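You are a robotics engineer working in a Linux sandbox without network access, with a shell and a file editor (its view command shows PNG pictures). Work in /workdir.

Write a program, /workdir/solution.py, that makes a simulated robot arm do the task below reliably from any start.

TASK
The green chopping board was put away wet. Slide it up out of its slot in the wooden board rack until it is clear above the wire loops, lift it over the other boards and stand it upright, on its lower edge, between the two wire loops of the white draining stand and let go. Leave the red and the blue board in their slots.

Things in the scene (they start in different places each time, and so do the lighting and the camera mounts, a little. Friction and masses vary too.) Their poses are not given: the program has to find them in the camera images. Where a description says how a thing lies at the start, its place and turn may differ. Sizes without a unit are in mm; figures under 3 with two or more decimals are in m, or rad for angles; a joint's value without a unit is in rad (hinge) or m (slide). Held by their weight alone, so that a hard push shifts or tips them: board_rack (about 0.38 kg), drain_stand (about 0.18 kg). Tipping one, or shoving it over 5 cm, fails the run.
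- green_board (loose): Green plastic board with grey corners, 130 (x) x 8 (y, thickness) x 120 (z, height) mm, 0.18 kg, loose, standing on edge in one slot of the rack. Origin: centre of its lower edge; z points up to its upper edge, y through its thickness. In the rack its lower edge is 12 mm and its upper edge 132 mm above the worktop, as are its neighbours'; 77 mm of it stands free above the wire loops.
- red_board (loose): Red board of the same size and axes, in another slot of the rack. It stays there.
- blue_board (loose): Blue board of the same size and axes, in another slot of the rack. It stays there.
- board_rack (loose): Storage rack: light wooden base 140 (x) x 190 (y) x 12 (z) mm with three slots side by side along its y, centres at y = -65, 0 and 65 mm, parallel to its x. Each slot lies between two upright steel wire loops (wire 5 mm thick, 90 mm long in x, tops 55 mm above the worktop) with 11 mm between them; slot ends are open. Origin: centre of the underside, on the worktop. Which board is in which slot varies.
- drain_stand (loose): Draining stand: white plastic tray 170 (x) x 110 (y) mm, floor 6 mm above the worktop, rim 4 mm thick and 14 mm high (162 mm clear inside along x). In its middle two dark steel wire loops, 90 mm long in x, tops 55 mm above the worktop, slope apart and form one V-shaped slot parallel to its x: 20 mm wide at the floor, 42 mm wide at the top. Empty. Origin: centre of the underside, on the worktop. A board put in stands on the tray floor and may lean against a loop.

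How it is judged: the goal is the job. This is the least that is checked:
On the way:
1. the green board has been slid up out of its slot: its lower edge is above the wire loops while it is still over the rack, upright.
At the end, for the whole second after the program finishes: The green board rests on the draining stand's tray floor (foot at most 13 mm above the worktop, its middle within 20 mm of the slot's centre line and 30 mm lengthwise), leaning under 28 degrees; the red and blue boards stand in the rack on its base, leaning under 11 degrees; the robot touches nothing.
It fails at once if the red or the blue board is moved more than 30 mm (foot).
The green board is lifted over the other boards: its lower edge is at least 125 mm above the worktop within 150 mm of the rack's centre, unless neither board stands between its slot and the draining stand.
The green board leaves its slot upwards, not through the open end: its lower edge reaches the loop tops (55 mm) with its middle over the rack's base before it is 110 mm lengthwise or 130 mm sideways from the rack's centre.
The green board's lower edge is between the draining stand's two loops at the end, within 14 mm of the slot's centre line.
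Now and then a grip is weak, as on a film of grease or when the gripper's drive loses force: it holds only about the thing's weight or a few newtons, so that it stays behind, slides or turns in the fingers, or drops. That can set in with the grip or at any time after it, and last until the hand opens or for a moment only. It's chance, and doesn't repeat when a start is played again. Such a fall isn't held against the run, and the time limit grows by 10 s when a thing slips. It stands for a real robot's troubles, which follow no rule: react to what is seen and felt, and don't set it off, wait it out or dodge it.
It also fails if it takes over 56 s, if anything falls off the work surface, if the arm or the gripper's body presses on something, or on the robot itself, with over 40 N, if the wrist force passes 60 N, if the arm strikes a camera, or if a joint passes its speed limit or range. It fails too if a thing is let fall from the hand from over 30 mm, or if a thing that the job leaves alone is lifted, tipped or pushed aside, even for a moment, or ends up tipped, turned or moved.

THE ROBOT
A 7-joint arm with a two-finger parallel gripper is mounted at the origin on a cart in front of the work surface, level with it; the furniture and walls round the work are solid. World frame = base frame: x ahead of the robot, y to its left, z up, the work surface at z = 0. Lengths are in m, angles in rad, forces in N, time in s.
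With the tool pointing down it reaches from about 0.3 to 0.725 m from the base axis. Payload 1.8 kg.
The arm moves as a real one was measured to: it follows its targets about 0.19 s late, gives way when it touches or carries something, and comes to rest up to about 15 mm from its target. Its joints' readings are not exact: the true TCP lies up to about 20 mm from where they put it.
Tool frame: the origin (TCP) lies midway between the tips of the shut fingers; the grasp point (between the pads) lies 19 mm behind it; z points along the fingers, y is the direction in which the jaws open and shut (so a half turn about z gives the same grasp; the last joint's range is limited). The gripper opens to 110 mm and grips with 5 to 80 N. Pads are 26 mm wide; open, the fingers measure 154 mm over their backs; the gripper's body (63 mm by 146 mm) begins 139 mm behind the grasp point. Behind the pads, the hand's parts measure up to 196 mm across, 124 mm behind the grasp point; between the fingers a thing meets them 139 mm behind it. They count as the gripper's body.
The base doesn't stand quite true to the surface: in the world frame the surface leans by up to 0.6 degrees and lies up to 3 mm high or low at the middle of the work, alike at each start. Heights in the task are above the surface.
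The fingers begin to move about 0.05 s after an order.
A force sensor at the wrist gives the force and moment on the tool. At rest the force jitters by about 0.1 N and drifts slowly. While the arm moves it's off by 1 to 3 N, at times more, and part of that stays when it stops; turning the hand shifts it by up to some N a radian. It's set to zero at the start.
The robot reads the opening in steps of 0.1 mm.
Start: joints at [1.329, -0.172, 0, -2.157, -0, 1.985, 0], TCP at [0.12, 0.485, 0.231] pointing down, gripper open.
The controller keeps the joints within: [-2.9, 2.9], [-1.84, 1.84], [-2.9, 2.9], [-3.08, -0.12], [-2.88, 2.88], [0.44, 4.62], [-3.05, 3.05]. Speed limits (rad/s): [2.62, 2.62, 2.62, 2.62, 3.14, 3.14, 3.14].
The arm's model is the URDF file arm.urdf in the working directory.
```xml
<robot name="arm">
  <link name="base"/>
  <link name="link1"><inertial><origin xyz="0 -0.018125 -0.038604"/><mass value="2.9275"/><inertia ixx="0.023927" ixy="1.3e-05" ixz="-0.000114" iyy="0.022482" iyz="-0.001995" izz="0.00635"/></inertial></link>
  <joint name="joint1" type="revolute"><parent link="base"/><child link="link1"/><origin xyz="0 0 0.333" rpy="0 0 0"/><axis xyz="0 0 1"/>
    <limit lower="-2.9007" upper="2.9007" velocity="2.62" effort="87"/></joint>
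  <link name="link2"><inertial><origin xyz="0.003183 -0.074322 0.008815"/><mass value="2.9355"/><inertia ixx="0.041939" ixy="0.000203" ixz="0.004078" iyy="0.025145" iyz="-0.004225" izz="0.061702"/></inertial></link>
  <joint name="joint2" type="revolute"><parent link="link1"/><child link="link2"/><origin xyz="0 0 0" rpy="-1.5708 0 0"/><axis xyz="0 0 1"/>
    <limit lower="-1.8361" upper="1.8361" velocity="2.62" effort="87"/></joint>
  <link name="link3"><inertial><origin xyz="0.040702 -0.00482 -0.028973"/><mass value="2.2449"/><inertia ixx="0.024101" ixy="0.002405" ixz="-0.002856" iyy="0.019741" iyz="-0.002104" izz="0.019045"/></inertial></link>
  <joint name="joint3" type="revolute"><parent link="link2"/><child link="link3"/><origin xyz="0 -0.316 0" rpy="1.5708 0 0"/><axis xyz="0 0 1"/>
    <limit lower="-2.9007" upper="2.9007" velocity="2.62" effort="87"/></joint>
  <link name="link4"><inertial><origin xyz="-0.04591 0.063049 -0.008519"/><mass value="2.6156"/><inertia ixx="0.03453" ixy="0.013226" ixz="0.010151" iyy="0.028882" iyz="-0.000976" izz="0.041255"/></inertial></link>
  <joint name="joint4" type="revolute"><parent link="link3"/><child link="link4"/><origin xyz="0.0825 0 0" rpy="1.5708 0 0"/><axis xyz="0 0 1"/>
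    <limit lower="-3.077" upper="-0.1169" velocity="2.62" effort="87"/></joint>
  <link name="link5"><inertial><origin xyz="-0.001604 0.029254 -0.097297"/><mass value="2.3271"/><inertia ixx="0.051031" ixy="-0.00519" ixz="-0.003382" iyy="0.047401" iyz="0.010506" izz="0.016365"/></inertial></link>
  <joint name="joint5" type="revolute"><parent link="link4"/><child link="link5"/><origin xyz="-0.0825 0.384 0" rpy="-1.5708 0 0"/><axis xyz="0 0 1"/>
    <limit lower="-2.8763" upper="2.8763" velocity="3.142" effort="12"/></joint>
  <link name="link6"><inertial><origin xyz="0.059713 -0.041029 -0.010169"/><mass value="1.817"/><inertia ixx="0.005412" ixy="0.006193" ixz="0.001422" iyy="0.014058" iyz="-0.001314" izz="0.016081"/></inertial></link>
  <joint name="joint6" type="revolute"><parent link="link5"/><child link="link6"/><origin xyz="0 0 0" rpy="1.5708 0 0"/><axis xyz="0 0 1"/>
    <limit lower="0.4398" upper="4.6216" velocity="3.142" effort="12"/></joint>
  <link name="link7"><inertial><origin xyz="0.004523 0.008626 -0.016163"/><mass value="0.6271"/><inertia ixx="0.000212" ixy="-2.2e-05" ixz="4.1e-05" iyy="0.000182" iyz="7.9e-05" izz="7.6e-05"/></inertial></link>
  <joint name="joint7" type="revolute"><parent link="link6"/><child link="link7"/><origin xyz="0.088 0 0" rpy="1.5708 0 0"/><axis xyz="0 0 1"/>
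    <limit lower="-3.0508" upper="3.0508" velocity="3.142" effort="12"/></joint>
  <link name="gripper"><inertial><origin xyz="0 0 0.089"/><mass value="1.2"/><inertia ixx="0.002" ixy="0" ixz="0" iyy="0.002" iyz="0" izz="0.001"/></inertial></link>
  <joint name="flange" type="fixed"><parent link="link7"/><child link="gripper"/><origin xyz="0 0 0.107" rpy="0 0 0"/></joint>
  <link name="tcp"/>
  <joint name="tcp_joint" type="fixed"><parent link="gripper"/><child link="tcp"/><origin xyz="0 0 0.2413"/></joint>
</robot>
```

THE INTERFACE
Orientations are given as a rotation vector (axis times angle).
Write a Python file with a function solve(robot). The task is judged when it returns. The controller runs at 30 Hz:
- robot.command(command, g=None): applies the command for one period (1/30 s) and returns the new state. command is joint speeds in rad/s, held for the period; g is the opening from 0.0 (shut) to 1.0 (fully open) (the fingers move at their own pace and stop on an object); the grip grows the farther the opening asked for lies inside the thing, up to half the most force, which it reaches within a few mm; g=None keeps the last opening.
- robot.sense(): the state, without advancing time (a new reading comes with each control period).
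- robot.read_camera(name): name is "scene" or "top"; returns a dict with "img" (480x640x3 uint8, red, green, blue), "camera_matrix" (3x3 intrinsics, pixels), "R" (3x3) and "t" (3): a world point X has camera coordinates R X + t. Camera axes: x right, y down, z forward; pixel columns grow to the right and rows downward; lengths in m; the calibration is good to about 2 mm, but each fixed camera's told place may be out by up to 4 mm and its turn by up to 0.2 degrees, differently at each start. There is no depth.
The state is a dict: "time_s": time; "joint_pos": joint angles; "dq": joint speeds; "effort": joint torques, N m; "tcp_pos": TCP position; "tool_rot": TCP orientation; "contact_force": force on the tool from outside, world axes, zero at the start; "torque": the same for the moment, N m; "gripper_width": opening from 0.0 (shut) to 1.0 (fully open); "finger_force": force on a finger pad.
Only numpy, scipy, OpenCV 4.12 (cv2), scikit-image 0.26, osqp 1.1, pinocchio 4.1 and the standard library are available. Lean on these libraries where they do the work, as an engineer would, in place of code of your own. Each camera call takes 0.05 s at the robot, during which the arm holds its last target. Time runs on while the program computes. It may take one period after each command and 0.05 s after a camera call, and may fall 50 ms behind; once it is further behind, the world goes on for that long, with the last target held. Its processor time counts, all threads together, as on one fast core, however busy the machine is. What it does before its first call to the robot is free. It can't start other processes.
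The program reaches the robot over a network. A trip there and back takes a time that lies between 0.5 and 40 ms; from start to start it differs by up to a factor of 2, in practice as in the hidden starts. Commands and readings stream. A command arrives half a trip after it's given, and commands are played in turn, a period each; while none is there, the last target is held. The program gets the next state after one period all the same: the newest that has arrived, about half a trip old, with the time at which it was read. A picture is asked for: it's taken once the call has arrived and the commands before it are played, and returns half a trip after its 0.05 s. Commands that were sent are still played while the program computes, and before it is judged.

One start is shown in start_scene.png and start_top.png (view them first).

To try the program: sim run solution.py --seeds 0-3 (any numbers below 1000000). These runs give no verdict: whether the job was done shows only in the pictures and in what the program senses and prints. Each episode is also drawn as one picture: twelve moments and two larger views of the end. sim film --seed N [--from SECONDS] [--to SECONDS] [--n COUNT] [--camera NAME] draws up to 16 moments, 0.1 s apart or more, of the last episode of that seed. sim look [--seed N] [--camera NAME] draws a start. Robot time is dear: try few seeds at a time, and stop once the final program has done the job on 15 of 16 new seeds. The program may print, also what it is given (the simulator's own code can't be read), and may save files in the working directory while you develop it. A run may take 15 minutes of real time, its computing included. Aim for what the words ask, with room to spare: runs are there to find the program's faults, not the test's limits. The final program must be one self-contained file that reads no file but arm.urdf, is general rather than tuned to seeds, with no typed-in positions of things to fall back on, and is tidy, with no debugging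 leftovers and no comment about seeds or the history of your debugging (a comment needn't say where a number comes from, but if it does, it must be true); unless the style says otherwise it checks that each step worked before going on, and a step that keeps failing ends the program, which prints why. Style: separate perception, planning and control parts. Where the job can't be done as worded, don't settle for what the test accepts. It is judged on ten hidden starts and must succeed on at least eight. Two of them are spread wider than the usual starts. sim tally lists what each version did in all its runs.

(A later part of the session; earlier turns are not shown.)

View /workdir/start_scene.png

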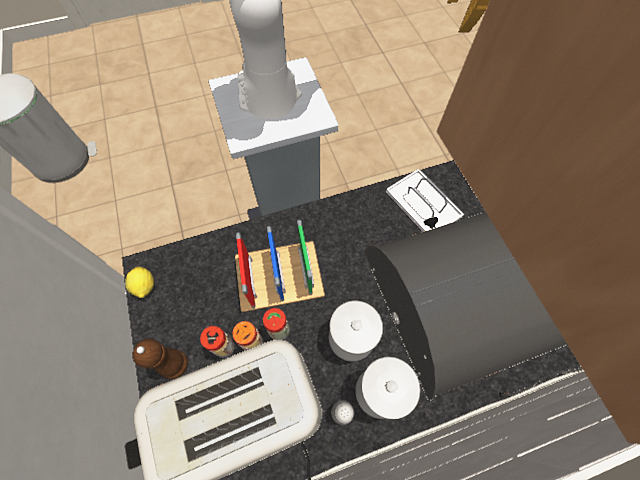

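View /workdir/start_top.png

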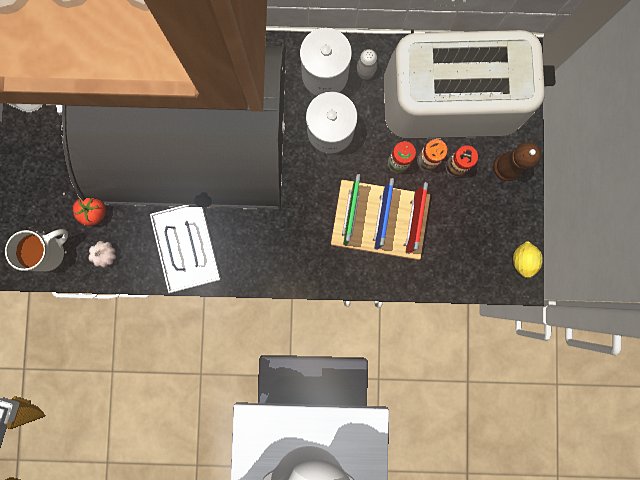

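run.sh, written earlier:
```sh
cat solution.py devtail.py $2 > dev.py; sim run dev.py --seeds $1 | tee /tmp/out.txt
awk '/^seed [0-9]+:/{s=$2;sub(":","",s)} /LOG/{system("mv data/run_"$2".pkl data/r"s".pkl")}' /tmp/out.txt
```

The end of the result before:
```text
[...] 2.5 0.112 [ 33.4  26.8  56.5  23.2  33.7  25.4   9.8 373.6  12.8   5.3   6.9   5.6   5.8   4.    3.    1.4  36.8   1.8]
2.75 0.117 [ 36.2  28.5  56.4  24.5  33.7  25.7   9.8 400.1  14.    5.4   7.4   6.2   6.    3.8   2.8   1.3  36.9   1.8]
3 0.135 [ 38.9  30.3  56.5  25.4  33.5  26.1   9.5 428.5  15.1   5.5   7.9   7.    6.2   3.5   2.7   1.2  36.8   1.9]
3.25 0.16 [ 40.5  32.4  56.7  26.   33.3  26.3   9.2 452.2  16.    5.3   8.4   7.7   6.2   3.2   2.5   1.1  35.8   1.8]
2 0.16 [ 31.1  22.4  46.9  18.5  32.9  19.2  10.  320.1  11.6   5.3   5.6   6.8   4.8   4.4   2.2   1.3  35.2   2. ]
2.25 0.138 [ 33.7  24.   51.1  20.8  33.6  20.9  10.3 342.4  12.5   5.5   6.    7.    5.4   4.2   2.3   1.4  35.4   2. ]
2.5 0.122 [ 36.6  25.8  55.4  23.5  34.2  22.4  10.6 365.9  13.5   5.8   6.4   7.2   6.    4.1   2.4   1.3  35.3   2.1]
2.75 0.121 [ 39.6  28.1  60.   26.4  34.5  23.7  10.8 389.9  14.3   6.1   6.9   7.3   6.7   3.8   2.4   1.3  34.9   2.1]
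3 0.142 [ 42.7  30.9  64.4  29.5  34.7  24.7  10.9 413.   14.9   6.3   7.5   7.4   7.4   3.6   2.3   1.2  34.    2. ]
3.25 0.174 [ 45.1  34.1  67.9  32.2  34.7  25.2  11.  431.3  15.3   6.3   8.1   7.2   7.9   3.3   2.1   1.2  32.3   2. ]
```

```bash
cd /workdir; PYTHONPATH=/tmp python3 - <<'E'
from ed import *
rep('''        corners = self.picture.corrected(camera_change).project(transform(board, BOARD_GREEN))
''','''        # Seen edge-on, the grey corner at an end turned away hides the green just below it.
        eye, (x, _, z) = board.actInv(self.picture.pose.translation), BOARD_GREEN.T
        hidden = ((abs(eye[1]) < 0.14 * np.linalg.norm(eye)) & (z == BOARD_HEIGHT - GREY_CORNER)
                  & ((eye[0] - x) * x < 0))
        corners = self.picture.corrected(camera_change).project(transform(board, BOARD_GREEN[~hidden]))
''')
# control
rep('''    FRICTION =''','''    JOINT_DAMPING = np.array([5.0, 6.5, 5.0, 5.5, 3.5, 2.4, 1.2])
    FLANGE_DAMPING = np.array([37.0] * 3 + [2.0] * 3)
    FRICTION =''')
rep('''        self.reference = deque([self.joints] * 4, maxlen=4)    # planned angles, newest last
        self.expected = self.joints                            # the reference after the arm's lag
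''','''        self.reference = deque([self.joints] * 6, maxlen=6)    # planned angles over the arm's delay
''')
cut('        motion = joints - self.reference[-1]','    def send(','''        self.reference.append(joints)
        older, old, _, before, now, after = self.reference
        speed, acceleration = (after - before) * RATE / 2, (after - 2 * now + before) * RATE ** 2
        error = (older + old) / 2 - self.joints
        self.direction = np.clip(self.direction + (1000 * speed + 200 * error) / RATE, -1, 1)
        self.integral = np.clip(self.integral + 2 * np.clip(error, -0.005, 0.005) / RATE, -0.04, 0.04)
        jacobian = self.kinematics.jacobian(now, self.kinematics.flange)
        stiffness = np.diag(self.JOINT_STIFFNESS) + jacobian.T * self.FLANGE_STIFFNESS @ jacobian
        damping = np.diag(self.JOINT_DAMPING) + jacobian.T * self.FLANGE_DAMPING @ jacobian
        torque = (self.kinematics.inertia(now) @ acceleration + damping @ speed
                  + self.direction * self.FRICTION)
        target = now + 0.5 * error + self.integral + np.linalg.solve(stiffness, torque)
        self.send(np.clip((target - self.target) * RATE, -self.TOP_SPEED, self.TOP_SPEED))

''')
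rep('''        self.reference.extend([self.joints] * 4)
        self.expected = self.joints
''','''        self.reference.extend([self.joints] * len(self.reference))
''')
rep('''    def inverse(self''','''    def inertia(self, joints):
        return pin.crba(self.model, self.data, joints) + 0.1 * np.eye(7)

    def inverse(self''')
rep("with an outer loop against the soft, sticky joints","with feed-forward and an outer loop against the soft, sticky joints")
# held board
rep('''        """Pose of the board in the fingers, in which it may have slid down or turned."""''','''        """Pose of the held board: the expected one, unless it has clearly slid down or turned."""''')
rep('''        return nudged(pivot, slip) * from_pivot
''','''        if abs(slip[2]) < 0.008 and abs(slip[4]) < np.radians(6):
            return expected
        return nudged(pivot, slip) * from_pivot
''')
rep('''    return make_pose(transform(board, BOARD_CENTRE) - BOARD_CENTRE, yaw_of(board))''','''    x, y, height = transform(board, BOARD_CENTRE) - BOARD_CENTRE
    return make_pose((x, y, height if height > 2 * RACK_FLOOR else RACK_FLOOR), yaw_of(board))''')
cut('            touched = arm.pushed_up(3.5)','                arm.set_opening(2 * BOARD','''            touched = arm.pushed_up(3.0)
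            stopped = arm.follow(plan_lowering(down), until=lambda: self.hand_is_empty() or touched())
            if stopped and arm.pose.translation[2] - down.translation[2] < 0.015:
                return
            board_in_hand = self.check_hold(board_in_hand)
            if stands_in_slot(arm.pose * board_in_hand, stand):
''')
rep('''                arm.set_opening(2 * BOARD_THICKNESS, 0.5)
                arm.set_opening(RELEASE_OPENING, 0.6, settle=0.1)
''','')
rep("until the tray bears it, and let go.","until the tray bears it.")
rep('''    def withdraw(self):''','''    def release(self):
        """Open slowly at first, so that the board is left standing still."""
        self.arm.set_opening(2 * BOARD_THICKNESS, 0.6)
        self.arm.set_opening(RELEASE_OPENING, 0.6, settle=0.1)

    def withdraw(self):''')
rep('''                self.set_down(board_in_hand, stand)
''','''                self.set_down(board_in_hand, stand)
                self.release()
''')
cut('def stands_in_slot','def can_be_grasped','''def plan_lowering(set_down):
    """Legs that line up over the slot, go down into it, and creep on in search of the floor."""
    return [(over_slot(set_down), 0.0, 0.5), (shifted(set_down, UP * 0.015), 0.3, 1.0),
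            (shifted(set_down, UP * -0.015), 1.0, 2.2)]


def stands_in_slot(board, stand):
    along, across, height = stand.actInv(board.translation)
    return (abs(along) < 0.02 and abs(across) < 0.011 and abs(height - TRAY_FLOOR) < 0.010
            and lean_of(board) < np.radians(28))


''')
rep(", margin=0.002","")
E
export OMP_NUM_THREADS=1; python3 /tmp/t1.py | cut -c1-155
cat > /tmp/t5.py <<'E'
import sys;sys.path.insert(0,'/tmp')
from t1 import *
from mock import Mock
for bx,by,yaw,sy,syaw in((.483,-.256,-.24,.26,-.27),(.42,0,.45,.1,-.45),(.6,.03,-.45,.33,.45),(.6,-.36,.45,.1,.45)):
    r=Mock();J=Job(r);a=J.arm;b=make_pose((bx,by,.012),yaw);st=make_pose((.47,sy,0),syaw);Q=[];E=[];f=a.step
    def step(q):
        f(q);Q.append(a.joints);E.append(np.linalg.norm(a.pose.translation-J.kinematics.forward((a.reference[1]+a.reference[2])/2).translation)*1e3)
    a.step=step;out=[]
    def rep():out.append('%.1f/%.1f'%(max(E),E[-1]));E.clear()
    ab,g=plan_grasp(b);G=g.actInv(b);dn=plan_set_down(st,G)
    for p in(hand_pose(st.translation+UP*.13,syaw),plan_showing(st),plan_showing(b),ab):J.travel(p);rep()
    a.move(g,1.5);rep();a.move(shifted(g,UP*.025),.6,.3);rep();a.follow(plan_carry(a.goal,G,over_slot(dn)));rep();a.follow(plan_lowering(dn));rep();J.withdraw();rep()
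    Q=np.array(Q);print(*out,'t',round(r.t,1),'\n ',Q.min(0).round(2).tolist(),Q.max(0).round(2).tolist(),abs(np.diff(Q,axis=0)).max()*30)
E
python3 /tmp/t5.py; sed -i 's/^        if abs(slip\[2\]) < 0.008/        SLIP(slip,distances)\n&/;' /dev/null 2>/dev/null
cat > /tmp/t6.py <<'E'
import sys;sys.path.insert(0,'/tmp')
from t1 import *
exec(open('solution.py').read().replace("        if np.mean(np.abs(distances(slip))","        print(np.r_[slip[:3]*1e3,np.degrees(slip[3:])],'cost %.1f vs %.1f inl %.2f n %d'%(np.sum(softened(distances(slip),1.5)**2),np.sum(softened(distances(0*slip),1.5)**2),np.mean(abs(distances(slip))<1.5),len(distances(slip))))\n        if np.mean(np.abs(distances(slip))"))
for k in sys.argv[1:]:
  log,pics,ev=pickle.load(open(f'data/r{k}.pkl','rb'));P=Perception(R({n:c for n,c,s in pics[:2]}));P.survey();G=None
  for name,i,a,o in ev:
    if name!='held_board':continue
    h,e=map(pin.SE3,a);G=G or h.actInv(e);P.robot.d={'scene':pics[i-1][1]};print(k,round(h.translation[2],3),end=' ');P.held_board(h,h*G)
E
python3 /tmp/t6.py 2
```

```text
data/s0.pkl 0.29 [ 512.8 -128.9   12.5   -0.5    0.1  -16.7] [484.5 288.    1.3  -0.    0.    7.6] again [-2.7  0.4  7.3 -0.3  4.9  0.2] [-0.7 -0.   0.2] [
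data/s1.pkl 0.31 [ 524.  -253.6   10.4   -0.     0.    15.6] [469.7 154.1  -0.6  -0.   -0.   -3.2] again [-0.3 -0.2 -1.2 -0.  -0.1  0.1] [ 0.  -0.2  0.1] [
data/s11.pkl 0.27 [552.7 -94.1  12.4  -0.4   0.1 -16.1] [463.2 281.3  -0.6   0.   -0.  -12.8] again [-1.5  0.   2.4 -0.1  2.1  0. ] [-0.   0.1  0.1] [ 0.3 
data/s13.pkl 0.23 [ 530.9 -168.7   13.6   -0.5    0.1   -8.3] [467.  284.8   0.    0.1   0.1 -17.4] again [-1.5  0.4  6.6 -0.2  3.4  0.1] [-0.3  0.   0.2] 
data/s17.pkl 0.24 [496.  -57.7  12.   -0.1  -0.   -4.5] [465.7 300.2  -0.5  -0.   -0.    3.8] again [ 0.6  0.1 -1.   0.1 -1.  -0.1] [-0.2 -0.1 -0. ] [ 0.4 
data/s2.pkl 0.31 [ 483.1 -255.9   10.8   -0.3    0.   -13.8] [480.  260.7   0.6   0.   -0.  -15.4] again [-1.1 -0.5 -2.6  0.   1.   0.1] [-0.6  0.   0.1] [
data/s20.pkl 0.24 [ 538.8 -162.9   13.3   -0.1    0.     0.6] [474.1 176.7  -0.3  -0.1   0.   16.6] again [-1.2 -0.4  4.7 -0.4  2.6  0.4] [-0.9 -0.8 -0.2] 
data/s23.pkl 0.26 [ 500.9 -110.8   12.3   -0.2    0.1  -13.5] [477.8 313.   -0.4   0.1  -0.   -9.8] again [-2.4  0.2  6.9 -0.1  4.9  0.1] [-0.3  0.3  0.1] 
data/s25.pkl 0.28 [ 478.8 -306.2   11.6   -0.4    0.    -4.3] [473.1 102.   -1.2  -0.   -0.    9.8] again [-0.9 -0.3 -1.  -0.   0.9  0. ] [ 0.2 -0.2  0. ] 
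data/s3.pkl 0.28 [ 527.3 -218.    12.6   -0.5    0.     3. ] [468.3 220.4  -0.4   0.    0.  -11.7] again [-1.4  0.5  9.4 -0.3  5.1 -0.3] [-0.5  0.   0.1] [
data/s30.pkl 0.34 [ 477.7 -349.8   11.2   -0.5    0.     3.6] [474.5 233.5  -0.   -0.1   0.  -13.5] again [-0.1 -0.6 -2.9  0.1  0.1 -0. ] [-0.1 -1.  -0.1] 
data/s4.pkl 0.25 [ 547.3 -118.6   11.3   -0.5    0.1  -14.2] [475.  257.1   0.5  -0.    0.  -11.4] again [-1.   0.   0.9 -0.   1.3  0.1] [-0.4 -0.1 -0. ] [
data/s5.pkl 0.24 [ 509.4 -196.8   12.7   -0.4    0.1   -7.2] [467.4 215.4  -0.4   0.    0.1 -15.9] again [-1.8  0.4  5.9 -0.3  3.7 -0. ] [-0.3 -0.1  0.1] [
3.6/1.0 1.4/0.4 7.4/1.1 2.5/0.3 1.5/0.5 0.8/0.7 6.8/1.6 1.9/0.1 3.1/1.6 t 24.2 
  [0.12, -0.71, -0.99, -2.86, -0.62, 1.91, -0.43] [1.33, 0.24, 0.04, -1.96, 0.26, 2.71, 0.8] 1.081737761676533
4.9/1.4 1.5/0.3 3.4/0.7 2.8/0.7 1.4/0.5 1.0/0.9 3.8/0.5 1.3/0.1 3.2/2.0 t 23.0 
  [0.5, -0.53, -0.79, -2.7, -0.51, 1.88, -0.24] [1.34, -0.0, 0.0, -2.16, 0.0, 2.69, 0.76] 1.654430005489655
4.7/1.3 2.4/0.4 5.6/1.0 2.5/0.3 1.3/0.5 0.5/0.4 6.4/1.2 1.3/0.1 5.0/2.2 t 21.6 
  [0.47, -0.52, -0.46, -2.75, -0.43, 1.99, -0.01] [1.33, 0.16, 0.1, -2.01, 0.06, 2.79, 0.69] 1.0713164178849155
5.8/1.3 1.6/0.2 6.5/1.2 107.9/10.9 4.8/0.6 0.7/0.5 187.5/4.2 4.2/0.2 6.9/3.1 t 23.1 
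  [0.06, -0.74, -2.18, -2.78, -0.61, 1.95, -0.98] [1.7, -0.11, 0.11, -1.54, 0.04, 2.84, 0.43] 2.1222431845427225
2 0.103 [ 0.  -0.1  2.3 -0.   1.2  0.2] cost 2.7 vs 6.9 inl 1.00 n 66
2 0.146 [ 0.3  0.8  2.2  0.8 -1.3 -0.5] cost 8.2 vs 26.2 inl 1.00 n 94
2 0.067 [ 0.2  0.4  5.   0.   7.9 -0.4] cost 48.6 vs 70.2 inl 0.85 n 97
2 0.126 [ 0.3  0.8  2.6  0.6 -1.  -0.6] cost 9.1 vs 24.2 inl 1.00 n 91
2 0.068 [ 0.   0.1  6.8 -0.1  6.1 -0.4] cost 18.3 vs 43.3 inl 0.92 n 89
2 0.128 [ 0.3  0.8  1.7  0.7  0.3 -0.5] cost 16.0 vs 29.6 inl 0.97 n 99
2 0.069 [ 0.1  0.2  7.6 -0.2  9.2  0. ] cost 15.9 vs 40.6 inl 0.90 n 81
```

```bash
cd /workdir; PYTHONPATH=/tmp python3 - <<'E'
from ed import *
rep('''            joints = joints + jacobian.T @ np.linalg.solve(
                jacobian @ jacobian.T + 1e-4 * np.eye(6), error)
''','''            posture = -joints * (0, 0, 0.2, 0, 0.05, 0, 0)
            joints = joints + posture + jacobian.T @ np.linalg.solve(
                jacobian @ jacobian.T + 1e-5 * np.eye(6), error - jacobian @ posture)
''')
rep("The joint angles nearest to the given ones that put the hand at the goal.","Joint angles near the given ones, with the elbow up, that put the hand at the goal.")
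E
export OMP_NUM_THREADS=1; python3 /tmp/t5.py
```

```text
4.3/1.0 1.3/0.3 8.0/1.3 1.6/0.2 1.3/0.5 0.5/0.4 7.4/1.1 1.3/0.1 3.2/1.6 t 24.2 
  [-0.49, -0.65, -0.04, -2.88, -0.08, 1.92, -0.25] [1.33, 0.15, 0.07, -1.96, 0.02, 2.74, 0.78] 1.2122149499083839
5.9/1.4 1.6/0.2 3.1/0.5 2.5/0.3 1.4/0.5 0.6/0.6 3.7/0.4 1.3/0.1 4.6/2.1 t 23.0 
  [-0.0, -0.44, -0.04, -2.72, -0.07, 1.93, -0.45] [1.33, -0.0, 0.04, -2.16, 0.03, 2.74, 0.67] 1.83564177947869
5.1/1.3 2.3/0.4 5.8/0.9 2.4/0.3 1.3/0.4 0.8/0.3 6.4/1.0 1.2/0.2 5.5/1.7 t 21.6 
  [0.02, -0.49, -0.04, -2.77, -0.26, 1.99, 0.0] [1.33, 0.15, 0.05, -2.01, 0.0, 2.78, 0.75] 1.119000418653815
7.1/1.5 1.6/0.2 6.4/1.5 3.5/0.8 1.3/0.5 1.1/0.2 8.7/0.6 1.4/0.4 8.4/2.0 t 23.1 
  [-0.66, -0.59, -0.07, -2.81, -0.03, 1.97, -1.26] [1.33, 0.47, 0.07, -1.54, 0.28, 2.84, 0.03] 1.5581652026926225
```

```bash
cd /workdir; bash run.sh 2; bash run.sh 11;  bash run.sh 30; python3 /tmp/show.py 11 11.4 23 4
```

```text
seed 2: ran (28.75 s, 0.49 s of it while the program computed)
  peaks (forces smoothed over 0.04 s; joint_speed as a share of its limit): {'wrist_N': 4.27, 'joint_speed': 0.43}
  printed:
    0.5 survey [ 483.1 -255.9   10.8   -0.3    0.   -13.8] [480.  260.7   0.6   0.   -0.  -15.4]
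    3.6 fingers scene [-1.8 -1.4]
    6.0 fingers scene [-0.8  0.7]
    6.1 fingers top [0.3 0.9]
    8.9 fingers scene [2.4 1.1]
    9.0 fingers top [-2.3 -0.4]
    11.1 fingers scene [2.2 0.2]
    15.7 held_board [ 484.6 -256.3   35.7   -0.     0.1  -13.9] change [ 0.  0.  0. -0.  0.  0.] w 6.1 ff 40
    19.5 held_board [471.7 262.6  79.3  -0.    0.  -15.6] change [ 0.  0.  0.  0.  0. -0.] w 6.1 ff 40
    27.4 look_again board in stand [-5.8  4.1  3.   0.7  0.  -0.5] stand moved [-0.6 -0.1  0.1]
    Done: the green board stands in the draining stand.
    LOG a797d3
seed 2 drawn, picture: /workdir/pics/film_20_2.png
1 run
seed 11: ran (27.78 s, 0.43 s of it while the program computed)
  peaks (forces smoothed over 0.04 s; joint_speed as a share of its limit): {'wrist_N': 4.5, 'joint_speed': 0.37}
  printed:
    0.4 survey [552.7 -94.1  12.4  -0.4   0.1 -16.1] [463.2 281.3  -0.6   0.   -0.  -12.8]
    3.4 fingers scene [-3.9 -2.5]
    5.9 fingers scene [-1.4 -0.5]
    5.9 fingers top [0.8 1. ]
    8.5 fingers scene [0.4 3.4]
    8.5 fingers top [-0.2  0.1]
    10.5 fingers scene [0.2 0.5]
    15.1 held_board [561.  -96.6  51.7  -0.2  -5.2 -15.9] change [ 7.5  0.  16.7 -0.1 -5.3  0.2] w 6.1 ff 40
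    18.7 held_board [455.2 282.4  79.4   0.    0.1 -12.8] change [ 0.  0.  0.  0.  0. -0.] w 6.1 ff 40
    26.5 look_again board in stand [-4.9  2.1  6.   0.3  0.3 -0.8] stand moved [-0.3 -0.4  0.2]
    Done: the green board stands in the draining stand.
    LOG 00486e
seed 11 drawn, picture: /workdir/pics/film_21_11.png
1 run
seed 30: ran (29.12 s, 0.49 s of it while the program computed)
  peaks (forces smoothed over 0.04 s; joint_speed as a share of its limit): {'wrist_N': 3.64, 'joint_speed': 0.48}
  printed:
    0.5 survey [ 477.7 -349.8   11.2   -0.5    0.     3.6] [474.5 233.5  -0.   -0.1   0.  -13.5]
    3.6 fingers scene [-2.3 -1.3]
    6.0 fingers scene [-0.8  0.5]
    6.0 fingers top None
    9.0 fingers scene [2.8 1.1]
    9.1 fingers top [-3.4 -1.9]
    11.4 fingers scene [2.4 0.5]
    16.1 held_board [ 479.2 -350.2   35.4    0.     0.     3.7] change [ 0.  0.  0. -0.  0.  0.] w 6.1 ff 40
    20.0 held_board [466.2 235.6  79.    0.   -0.  -13.8] change [ 0.  0.  0.  0.  0. -0.] w 6.1 ff 40
    27.8 look_again board in stand [-4.9  5.2  3.3  0.9  0.6 -0.7] stand moved [ 0.  -1.5 -0. ]
    Done: the green board stands in the draining stand.
    LOG 485313
seed 30 drawn, picture: /workdir/pics/film_22_30.png
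1 run
11.53 [ 562.5 -100.8  172.7] [-1.   1.2 -0.1] 36.0 36.0 0
11.67 [ 561.5 -100.8  170.1] [-1.1  1.1  0.1] 36.0 36.0 0
11.80 [ 560.5 -100.6  164.2] [-0.7  1.   0.8] 36.0 36.0 0
11.93 [ 560.3 -100.4  153.6] [-1.6  1.6  0.3] 36.0 36.0 0
12.07 [ 561.  -100.3  139.3] [-1.3  1.6  0.3] 36.0 36.0 0
12.20 [ 562.  -100.3  124. ] [-0.9  1.2 -0.3] 36.0 36.0 0
12.33 [ 562.8 -100.4  110.1] [-1.1  1.  -0.3] 36.0 36.0 0
12.47 [ 563.1 -100.4   99. ] [-1.2  1.5 -0.5] 36.0 36.0 0
12.60 [ 563.1 -100.3   91.3] [-1.1  0.9  0.1] 36.0 36.0 0
12.73 [ 563.2 -100.3   87.3] [-1.1  1.2 -0.5] 36.0 36.0 0
12.87 [ 563.3 -100.3   86.1] [-1.1  1.4  0. ] 36.0 36.0 0
13.00 [ 563.4 -100.4   85.8] [-1.3  1.4 -0. ] 36.0 36.0 0
13.13 [ 563.4 -100.4   85.7] [-1.2  1.6  0. ] 36.0 36.0 0
13.27 [ 563.4 -100.4   85.7] [-1.1  1.5 -0. ] 30.9 35.1 0
13.40 [ 563.4 -100.4   85.7] [-1.1  1.6 -0.1] 24.0 29.1 0
13.53 [ 563.3 -100.4   85.7] [-1.2  1.6 -0.1] 17.2 22.3 0
13.67 [ 563.4 -100.4   85.7] [-1.2  1.6 -0.1] 10.3 15.4 0
13.80 [ 563.4 -100.4   85.7] [-1.4  1.6  0. ] 3.4 8.6 0
13.93 [ 563.4 -100.4   85.7] [-1.3  1.6 -0. ] 0.0 6.1 40
14.07 [ 563.3 -100.4   85.7] [-1.2  1.5 -0.1] 0.0 6.1 40
14.20 [ 563.3 -100.4   85.7] [-1.1  1.5 -0.1] 0.0 6.1 40
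14.33 [ 563.4 -100.4   85.9] [-1.3  1.4 -2.4] 0.0 6.1 40
14.47 [ 563.1 -100.5   88.8] [-1.7  1.5 -2.6] 0.0 6.1 40
14.60 [ 564.  -100.9   96.9] [-0.6  1.6 -1.9] 0.0 6.1 40
14.73 [ 565.  -101.3  104.6] [-1.4  2.1 -1.7] 0.0 6.1 40
14.87 [ 564.5 -101.3  107.9] [-1.4  2.1 -1.8] 0.0 6.1 40
15.00 [ 563.8 -101.3  108.7] [-1.3  1.4 -1.8] 0.0 6.1 40
15.21 [ 563.5 -101.2  108.5] [-1.2  1.4 -2. ] 0.0 6.1 40
15.34 [ 562.9 -101.2  110.6] [-1.1  2.1 -3.4] 0.0 6.1 40
15.47 [ 561.5 -101.4  123. ] [-1.8  0.8 -4.1] 0.0 6.1 40
15.61 [ 561.2 -102.1  148.9] [-0.8  2.5 -2.3] 0.0 6.1 40
15.74 [ 561.6 -103.1  183.7] [-1.4  0.5 -1.1] 0.0 6.1 40
15.88 [ 561.2 -103.7  218.6] [-1.7 -0.  -0.7] 0.0 6.1 40
16.01 [ 559.9 -103.4  245.3] [-0.1  1.4 -0.7] 0.0 6.1 40
16.14 [ 558.7 -102.8  259.9] [-1.2  1.  -0.8] 0.0 6.1 40
16.27 [ 556.6 -100.4  263.9] [-0.1 -0.3 -1.8] 0.0 6.1 40
16.41 [549.2 -87.4 264.1] [-0.3  0.6 -2.2] 0.0 6.1 40
16.54 [533.9 -57.5 263.5] [-0.5 -2.4 -1.9] 0.0 6.1 40
16.68 [514.4 -10.6 263.2] [-3.1  0.7 -0.8] 0.0 6.1 40
16.81 [495.   48.3 263. ] [-3.2  0.2 -3.2] 0.0 6.1 40
16.94 [478.5 111.3 262.3] [-1.2  2.7 -2.4] 0.0 6.1 40
17.07 [468.7 168.9 262.8] [-2.3  1.1 -3.5] 0.0 6.1 40
17.21 [466.2 217.2 265.2] [-1.9  1.7 -2.2] 0.0 6.1 40
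17.34 [465.9 253.8 267.1] [-1.4  1.8 -0.4] 0.0 6.1 40
17.48 [465.9 275.  265.9] [-0.9  2.6 -0.8] 0.0 6.1 40
17.61 [465.9 280.6 256.5] [-0.6  1.7  0.1] 0.0 6.1 40
17.74 [468.1 280.6 236. ] [-0.6  0.  -0.1] 0.0 6.1 40
17.88 [470.  280.7 207.5] [-1.  -0.2 -1.1] 0.0 6.1 40
18.01 [470.2 281.2 179.4] [-1.4 -0.  -3.3] 0.0 6.1 40
18.14 [469.7 281.7 160.3] [-1.7  0.4 -3. ] 0.0 6.1 40
18.27 [469.7 281.9 153.8] [-1.3  1.4 -2.6] 0.0 6.1 40
18.41 [470.5 282.2 153.3] [-1.2  1.2 -1.9] 0.0 6.1 40
18.54 [470.9 282.2 153.1] [-1.2  1.2 -1.7] 0.0 6.1 40
18.74 [471.  282.1 153.1] [-1.2  1.3 -1.9] 0.0 6.1 40
18.88 [471.  282.1 153.1] [-1.2  1.3 -1.8] 0.0 6.1 40
19.01 [471.1 282.2 153.2] [-1.4  1.4 -1.8] 0.0 6.1 40
19.14 [471.2 282.2 153.1] [-1.4  1.5 -1.6] 0.0 6.1 40
19.27 [471.8 282.6 150.7] [-1.2  1.3 -1. ] 0.0 6.1 40
19.41 [472.5 283.2 142.8] [-1.9  1.7 -1.4] 0.0 6.1 40
19.54 [472.6 283.4 129.7] [-2.2  1.3 -1.9] 0.0 6.1 40
19.68 [472.4 283.4 114.8] [-0.9  0.9 -1.6] 0.0 6.1 40
19.81 [472.3 283.4 102.5] [-0.5  1.  -3.2] 0.0 6.1 40
19.94 [472.5 283.5  95.6] [-1.   1.2 -2.4] 0.0 6.1 40
20.07 [472.8 283.7  93.4] [-1.3  1.1 -2. ] 0.0 6.1 40
20.21 [473.  283.8  92.4] [-1.1  1.3 -1.6] 0.0 6.1 40
20.34 [473.  283.7  90.7] [-1.3  1.3 -1.8] 0.0 6.1 40
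20.48 [472.9 283.7  88.5] [-1.2  1.3 -1.7] 0.0 6.1 40
20.61 [472.9 283.7  85.8] [-1.4  0.7 -1.9] 0.0 6.1 40
20.74 [472.9 283.7  82.7] [-1.1  1.3 -2.4] 0.0 6.1 40
20.88 [473.4 284.2  80.8] [-2.2  0.7  1.2] 0.0 6.1 40
21.01 [473.9 284.4  80.8] [-2.8  0.8  3.5] 0.0 6.1 40
21.14 [473.9 284.5  80.9] [-1.9  1.3  1. ] 0.0 6.1 40
21.27 [473.9 284.5  80.9] [-1.9  1.3  1. ] 7.7 6.7 26
21.41 [473.9 284.5  80.9] [-1.3  1.2  0.1] 9.9 8.3 0
21.54 [474.  284.5  80.9] [-1.3  1.5  0. ] 12.1 10.5 0
21.68 [474.  284.5  80.9] [-1.5  1.4  0.1] 14.3 12.6 0
21.81 [474.  284.5  80.9] [-1.5  1.4  0.1] 17.5 14.9 0
21.94 [474.  284.5  80.9] [-1.5  1.5  0.1] 29.9 21.1 0
22.07 [474.  284.5  80.9] [-1.5  1.4  0.1] 42.2 33.0 0
22.21 [474.  284.5  80.9] [-1.4  1.4  0.1] 54.6 45.4 0
22.34 [474.  284.5  80.9] [-1.4  1.4  0.1] 66.9 57.6 0
22.48 [474.  284.5  80.9] [-1.4  1.4  0.1] 70.0 68.5 0
22.61 [474.  284.5  80.9] [-1.5  1.4  0.1] 70.0 69.9 0
22.74 [475.3 285.2  83.3] [-1.8  0.9 -1.6] 70.0 70.0 0
22.88 [477.4 285.1  94.5] [-1.3  1.1 -1.2] 70.0 70.0 0
```

View /workdir/pics/film_21_11.png

```bash
cd /workdir; python3 /tmp/t6.py 2 11 30; cat > /tmp/fin.py <<'E'
import sys;sys.path.insert(0,'/tmp')
from t1 import *
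rows=[]
for k in sys.argv[1:]:
    log,pics,ev=pickle.load(open(f'data/r{k}.pkl','rb'))
    P=Perception(R({n:c for n,c,s in pics[:2]}));b0,s0=P.survey();first=[P.picture(n) for n in P.CAMERAS];P.robot.d={n:c for n,c,s in pics[-2:]};r=[]
    for n in P.CAMERAS:
        p=P.picture(n);r.append(cv2.resize(cv2.getRectSubPix(p.image,(91,111),tuple(np.round(p.project(s0.translation+UP*.04)))),None,fx=2,fy=2,interpolation=2))
    c=tuple(np.round(p.project(b0.translation+UP*.06)))
    r.append(cv2.resize(cv2.getRectSubPix(cv2.convertScaleAbs(cv2.absdiff(p.image,first[1].image),alpha=2),(181,111),c),None,fx=2,fy=2))
    rows.append(cv2.putText(np.hstack(r),k,(5,20),0,.7,(255,255,0),2))
while len(rows)%2:rows.append(rows[0]*0)
cv2.imwrite('/tmp/a.png',np.vstack([np.hstack(rows[i:i+2]) for i in range(0,len(rows),2)])[...,::-1])
E
python3 /tmp/fin.py 2 11 30
```

View /tmp/a.png

View /tmp/b.png

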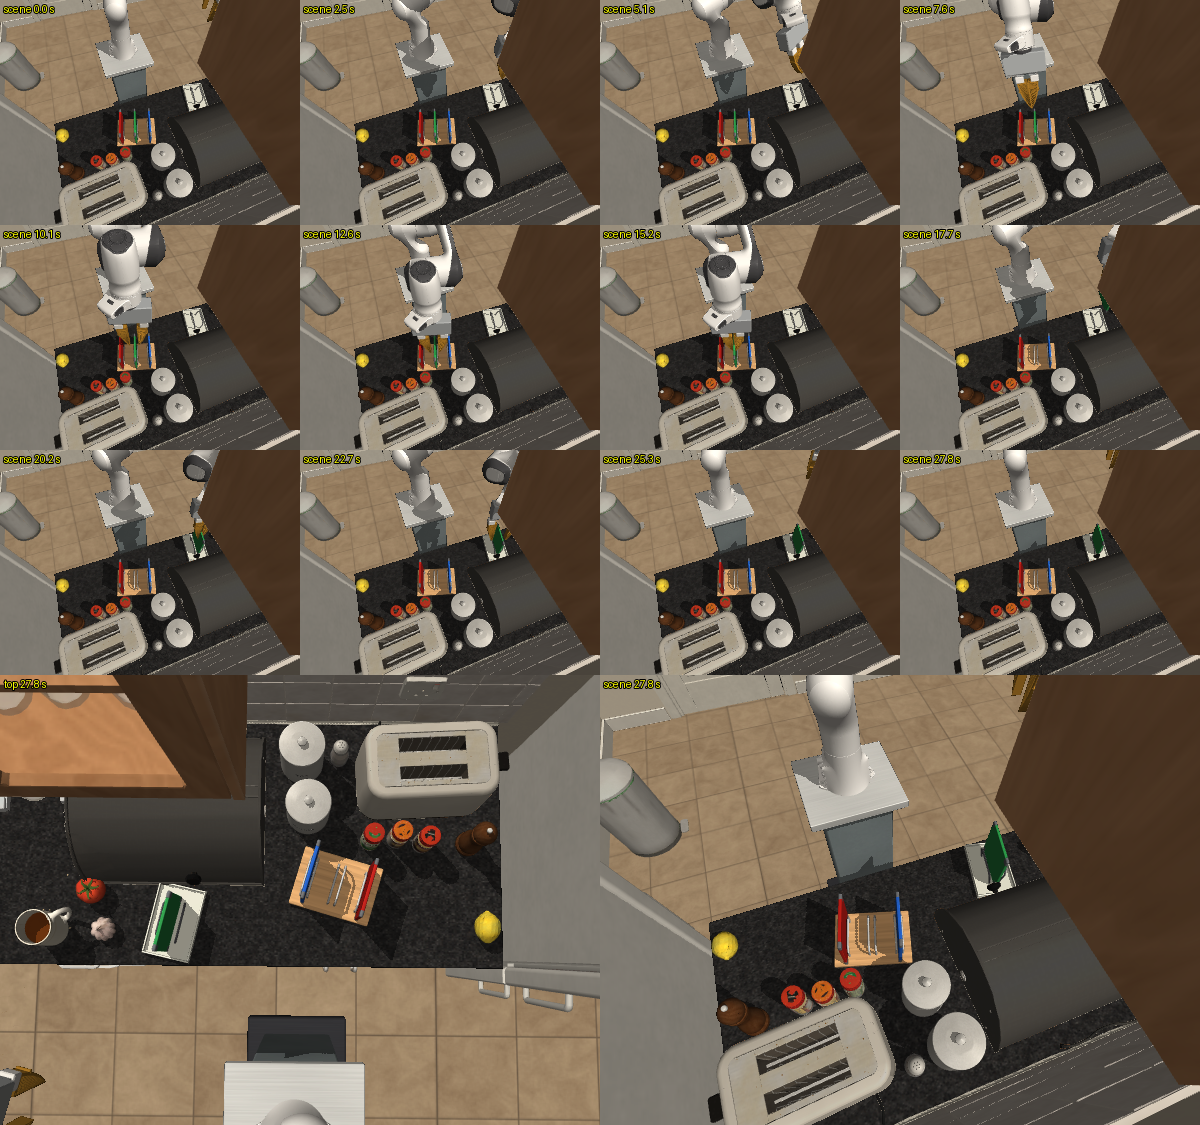

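```text
2 0.098 [ 0.  -0.1  1.3 -0.2  0.6  0.3] cost 5.1 vs 7.3 inl 1.00 n 73
2 0.141 [ 0.3  0.8  2.1  0.6 -1.4 -0.5] cost 14.8 vs 30.1 inl 0.96 n 98
11 0.097 [ 0.   0.1 16.2 -0.1 -5.3  0.2] cost 2.3 vs 6.1 inl 1.00 n 61
11 0.141 [ 0.5  1.  -1.1  0.5 -0.5 -0.3] cost 8.2 vs 18.4 inl 0.97 n 99
30 0.097 [ 0.1 -0.3  2.4 -0.1  1.1 -0.1] cost 4.0 vs 8.7 inl 1.00 n 75
30 0.141 [ 0.3  0.8  1.2  0.7 -0.2 -0.4] cost 7.4 vs 18.5 inl 0.99 n 89
```

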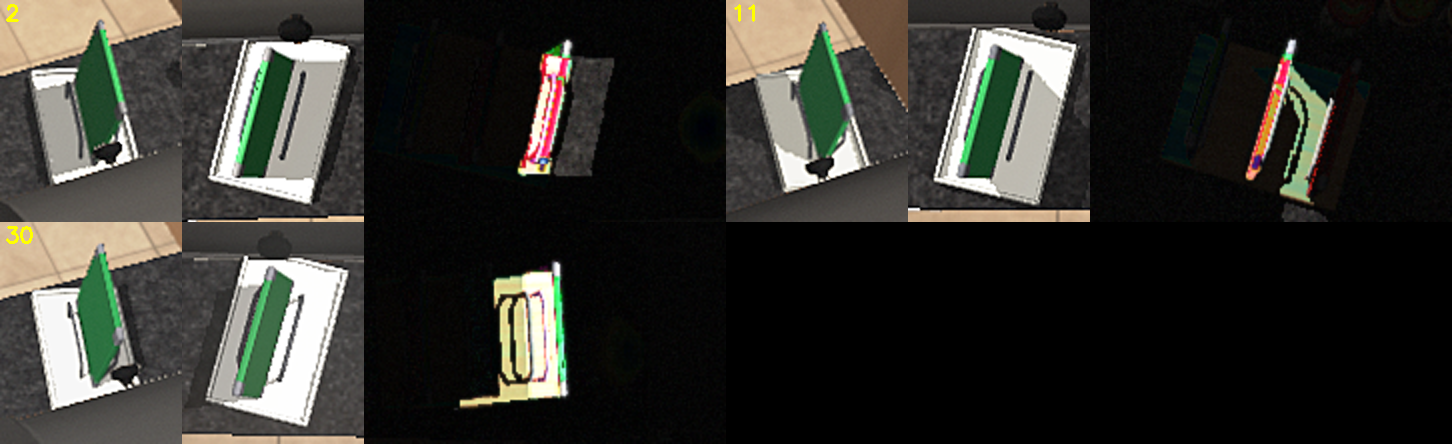

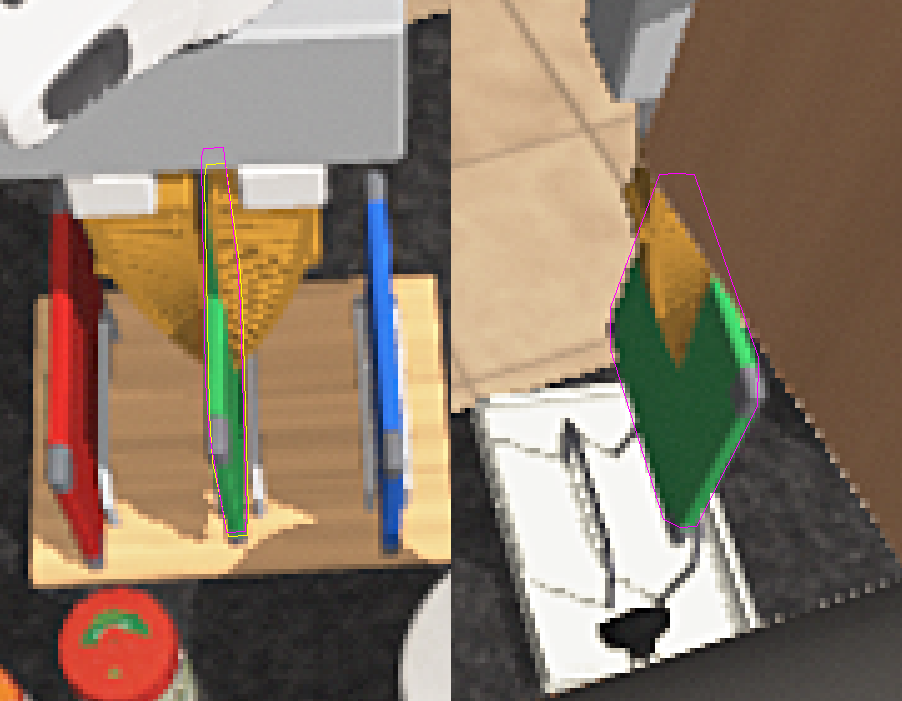

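```bash
cd /workdir; PYTHONPATH=/tmp python3 - <<'E'
from ed import *
cut('        spread = np.array([0.0015','    def fingers(','''
        def distances(change):
            return view.distances(nudged(pivot, change) * from_pivot)

        def refined(guess, spread):
            return guess + fit(lambda change, tolerance: softened(distances(guess + change), tolerance),
                               spread, (1.5, 0.8))

        slip = refined(np.zeros(6), [0.002] * 3 + [0.015] * 3)
        # Things in front only take green away, so green outside the outline means a slip.
        if np.mean(distances(slip) > 1.5) > 0.08:
            spread = np.array([0.002, 0.002, 0.03, 0.015, 0.2, 0.015])
            guesses = [np.array([0, 0, -drop, 0, turn, 0]) for drop, turn
                       in product(np.arange(-0.02, 0.06, 0.005), np.linspace(-0.8, 0.8, 17))]
            slip = refined(min(guesses, key=lambda guess: np.sum(
                np.r_[softened(distances(guess), 2.0), guess / spread] ** 2)), spread)
        if np.mean(np.abs(distances(slip)) < 1.5) < 0.4:
            return None
        return nudged(pivot, slip) * from_pivot

''')
rep("Pose of the held board: the expected one, unless it has clearly slid down or turned.","Pose of the held board, which may have slid down or turned; None if that is unclear.")
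cut('def plan_lowering','def stands_in_slot','''def plan_lowering(hand, set_down):
    """Legs that line up with the slot, go down into it, and creep on in search of the floor."""
    lined_up = at_level(set_down, hand.translation[2])
    delay = 0.3 + 3.0 * np.linalg.norm(pin.log3(hand.actInv(set_down).rotation))
    return [(lined_up, 0.0, delay + 0.2), (shifted(set_down, UP * 0.012), delay, 1.0),
            (shifted(set_down, UP * -0.012), delay + 0.7, 2.4)]


''')
cut('        arm.set_opening(0.0, 0.7','    def check_hold','''        board_in_hand = grasp.actInv(board)
        for _ in range(self.ATTEMPTS):
            arm.set_opening(0.0, 0.7, settle=0.25)
            if abs(arm.opening - BOARD_THICKNESS) > BOARD_THICKNESS / 2:
                arm.set_opening(APPROACH_OPENING, 0.4)
                raise StepFailed("the fingers did not close on the board")
            arm.move(shifted(grasp, UP * TRIAL_LIFT), 0.6, settle=0.25)
            if self.holds_firmly(board_in_hand):
                return board_in_hand
            print("The grip is weak; putting the board back to grip it again.")
            arm.move(grasp, 0.9, settle=0.2, until=arm.pushed_up(7.0))
            arm.set_opening(APPROACH_OPENING, 0.4, settle=0.2)
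        raise StepFailed("the board does not rise with the hand")

    def holds_firmly(self, board_in_hand):
        expected = self.arm.pose * board_in_hand
        seen = self.perception.held_board(self.arm.pose, expected)
        return (self.arm.state["finger_force"] > self.LEAST_GRIP and seen is not None
                and np.linalg.norm(seen.translation - expected.translation) < 0.008)

    def carry(self, board_in_hand, stand):
        """Bring the board over the stand's slot; returns its pose in the hand there."""
        for _ in range(self.ATTEMPTS):
            goal = over_slot(plan_set_down(stand, board_in_hand))
            blocked = self.arm.pushed_up(6.0)
            stopped = self.arm.follow(plan_carry(self.arm.goal, board_in_hand, goal), settle=0.25,
                                      until=lambda: self.hand_is_empty() or blocked())
            board_in_hand = self.check_hold(board_in_hand)
            if not stopped:
                return board_in_hand
            print("The board met something on the way; lifting it to try again.")
        raise JobFailed("the way to the stand is blocked")

''')
cut('''        arm = self.arm
        for _ in range(self.ATTEMPTS):
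            board_in_hand = self.check_hold''','    def release','''        arm = self.arm
        for _ in range(self.ATTEMPTS):
            down = plan_set_down(stand, board_in_hand)
            touched = arm.pushed_up(3.0)
            stopped = arm.follow(plan_lowering(arm.goal, down),
                                 until=lambda: self.hand_is_empty() or touched())
            board_in_hand = self.check_hold(board_in_hand)
            felt_floor = stopped and arm.pose.translation[2] - down.translation[2] < 0.008
            if felt_floor or stands_in_slot(arm.pose * board_in_hand, stand):
                return
            print("The board did not reach the tray floor; lifting it to try again.")
            clear = over_slot(plan_set_down(stand, board_in_hand))
            arm.move(at_level(arm.goal, clear.translation[2]))
            board_in_hand = self.check_hold(board_in_hand)
        raise JobFailed("the board does not go down into the stand's slot")

''')
rep("                self.carry(board_in_hand, stand)","                board_in_hand = self.carry(board_in_hand, stand)")
rep("    ATTEMPTS = 3\n","    ATTEMPTS = 3\n    LEAST_GRIP = 20.0    # N, half of what shut fingers should give\n")
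E
python3 /tmp/t6.py 2 11 30; bash run.sh 20-25 | grep -v -e 'fingers.*\[' -e drawn -e LOG
```

```text
2 0.098 [-0.5 -0.4  0.2 -0.2  0.1  0.3] cost 5.2 vs 7.3 inl 1.00 n 73
2 0.141 [-0.   1.5  0.4  0.6 -0.1 -0.4] cost 14.7 vs 30.1 inl 0.96 n 98
11 0.097 [-1.  -0.6  0.4 -0.2  0.2  0.1] cost 2.0 vs 6.1 inl 1.00 n 61
11 0.141 [ 1.   0.9 -0.4  0.5 -0.  -0.4] cost 8.3 vs 18.4 inl 0.97 n 99
30 0.097 [-0.8 -0.7  0.5 -0.   0.2 -0. ] cost 4.3 vs 8.7 inl 1.00 n 75
30 0.141 [ 0.   1.2  0.2  0.7  0.  -0.4] cost 7.3 vs 18.5 inl 0.99 n 89
seed 20: ran (26.49 s, 0.41 s of it while the program computed)
  peaks (forces smoothed over 0.04 s; joint_speed as a share of its limit): {'wrist_N': 3.83, 'joint_speed': 0.41}
  printed:
    0.4 survey [ 538.8 -162.9   13.3   -0.1    0.     0.6] [474.1 176.7  -0.3  -0.1   0.   16.6]
    14.4 held_board [ 539.3 -163.1   35.     0.2    0.2    0.5] change [-0.6 -0.3  0.2  0.2  0.1 -0.1] w 6.1 ff 40
    17.8 held_board [467.5 177.4  79.3   0.8  -0.1  16.1] change [ 1.1  2.3 -0.8  0.8  0.  -0.4] w 6.1 ff 40
    20.5 held_board [467.9 174.2   5.9   0.6   0.2  16. ] change [-0.8 -0.5 -0.5 -0.2  0.3 -0.1] w 6.1 ff 40
    25.2 look_again board in stand [-5.4  0.   6.2  0.6  1.1 -0.2] stand moved [-1.2 -0.5  0.2]
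    Done: the green board stands in the draining stand.
seed 21: ran (28.2 s, 0.46 s of it while the program computed)
  peaks (forces smoothed over 0.04 s; joint_speed as a share of its limit): {'wrist_N': 3.74, 'joint_speed': 0.4}
  printed:
    0.5 survey [ 526.5 -148.6   13.6   -0.4    0.   -14.1] [480.6 291.5  -0.2   0.1   0.  -13.7]
    15.4 held_board [ 526.9 -148.3   35.5    0.     0.1  -13.8] change [-1.1  0.1  0.3  0.   0.1  0.2] w 6.1 ff 40
    18.9 held_board [473.8 294.8  78.8   0.4   0.1 -14.3] change [ 1.2  1.7 -0.4  0.4  0.  -0.6] w 6.1 ff 40
    21.5 held_board [475.7 294.2   9.6   0.7  -0.2 -14.6] change [ 0.2  0.1 -0.2  0.1 -0.  -0.3] w 6.1 ff 40
    26.9 look_again board in stand [-5.6  3.3  5.5  0.7  0.3 -0.8] stand moved [-0.5 -0.9  0. ]
    Done: the green board stands in the draining stand.
seed 22: ran (26.84 s, 0.45 s of it while the program computed)
  peaks (forces smoothed over 0.04 s; joint_speed as a share of its limit): {'wrist_N': 3.3, 'joint_speed': 0.35}
  printed:
    0.5 survey [491.5 -97.6  13.3   0.3  -0.    5.1] [474.  265.9  -0.6   0.1   0.   11.4]
    5.2 fingers scene None
    14.6 held_board [492.1 -97.5  36.1   0.2   0.1   4.8] change [-0.6  0.9  0.3  0.3  0.  -0.2] w 6.1 ff 40
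    18.0 held_board [467.3 267.3  78.1   0.7  -0.   10.8] change [ 1.9  2.5 -0.7  0.6 -0.1 -0.5] w 6.1 ff 40
    20.7 held_board [467.2 264.5   5.3   0.5   0.2  10.8] change [-1.1 -0.3 -0.6 -0.2  0.3 -0.1] w 6.1 ff 40
    25.5 look_again board in stand [-4.5 -0.5  6.5  0.9 -1.  -0.3] stand moved [-1.1 -0.   0.1]
    Done: the green board stands in the draining stand.
seed 23: ran (27.88 s, 0.42 s of it while the program computed)
  peaks (forces smoothed over 0.04 s; joint_speed as a share of its limit): {'wrist_N': 3.66, 'joint_speed': 0.37}
  printed:
    0.4 survey [ 500.9 -110.8   12.3   -0.2    0.1  -13.5] [477.8 313.   -0.4   0.1  -0.   -9.8]
    5.8 fingers top None
    15.2 held_board [ 500.8 -110.4   35.5   -0.2    0.2  -13.5] change [-1.2  0.1  0.4 -0.2  0.1 -0. ] w 6.1 ff 40
    18.7 held_board [471.1 315.8  79.6   0.4  -0.1 -10.6] change [ 1.   1.7 -0.3  0.4 -0.2 -0.7] w 6.1 ff 40
    21.3 held_board [472.3 313.7   6.    0.3  -0.1 -10.5] change [ 0.6 -0.4 -0.5 -0.2 -0.  -0. ] w 6.1 ff 40
    26.6 look_again board in stand [-3.1  0.1  5.4  0.5 -0.6 -0.5] stand moved [-1.1 -0.5 -0.1]
    Done: the green board stands in the draining stand.
seed 24: ran (28.09 s, 0.45 s of it while the program computed)
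  peaks (forces smoothed over 0.04 s; joint_speed as a share of its limit): {'wrist_N': 3.39, 'joint_speed': 0.42}
  printed:
    0.4 survey [ 449.  -170.2   12.4   -0.6    0.     0.3] [475.9 241.8  -1.1   0.   -0.  -14.4]
    15.3 held_board [ 449.  -170.1   35.7   -0.2    0.2    0.4] change [-0.8  0.1  0.3 -0.2  0.1  0.2] w 6.1 ff 40
    18.9 held_board [468.6 246.3  80.    0.6   0.  -14.7] change [-0.5  2.3  0.7  0.6  0.  -0.2] w 6.1 ff 40
    21.4 held_board [470.1 243.3   7.    0.7  -0.2 -14.9] change [ 0.1 -0.5 -0.2  0.1 -0.1 -0.2] w 6.1 ff 40
    26.8 look_again board in stand [-7.1  1.4  3.7  0.7  0.3 -0.6] stand moved [ 0.  -0.2  0.1]
    Done: the green board stands in the draining stand.
seed 25: ran (27.21 s, 0.43 s of it while the program computed)
  peaks (forces smoothed over 0.04 s; joint_speed as a share of its limit): {'wrist_N': 4.12, 'joint_speed': 0.45}
  printed:
    0.4 survey [ 478.8 -306.2   11.6   -0.4    0.    -4.3] [473.1 102.   -1.2  -0.   -0.    9.8]
    15.0 held_board [ 479.  -307.4   36.2   -0.1    0.3   -3.9] change [-1.4 -1.   0.6 -0.1  0.2  0.3] w 6.1 ff 40
    18.5 held_board [465.9 104.7  79.6   0.9  -0.2   9.4] change [ 0.4  2.7  0.2  0.8  0.  -0.3] w 6.1 ff 40
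    21.1 held_board [467.  100.7   6.5   1.    0.1   9.1] change [ 0.  -0.3 -0.4  0.2  0.2 -0.4] w 6.1 ff 40
    25.9 look_again board in stand [-7.6 -0.8  9.3  0.8  4.4  0.2] stand moved [ 0.1 -0.4  0.1]
    Done: the green board stands in the draining stand.
6 run
```

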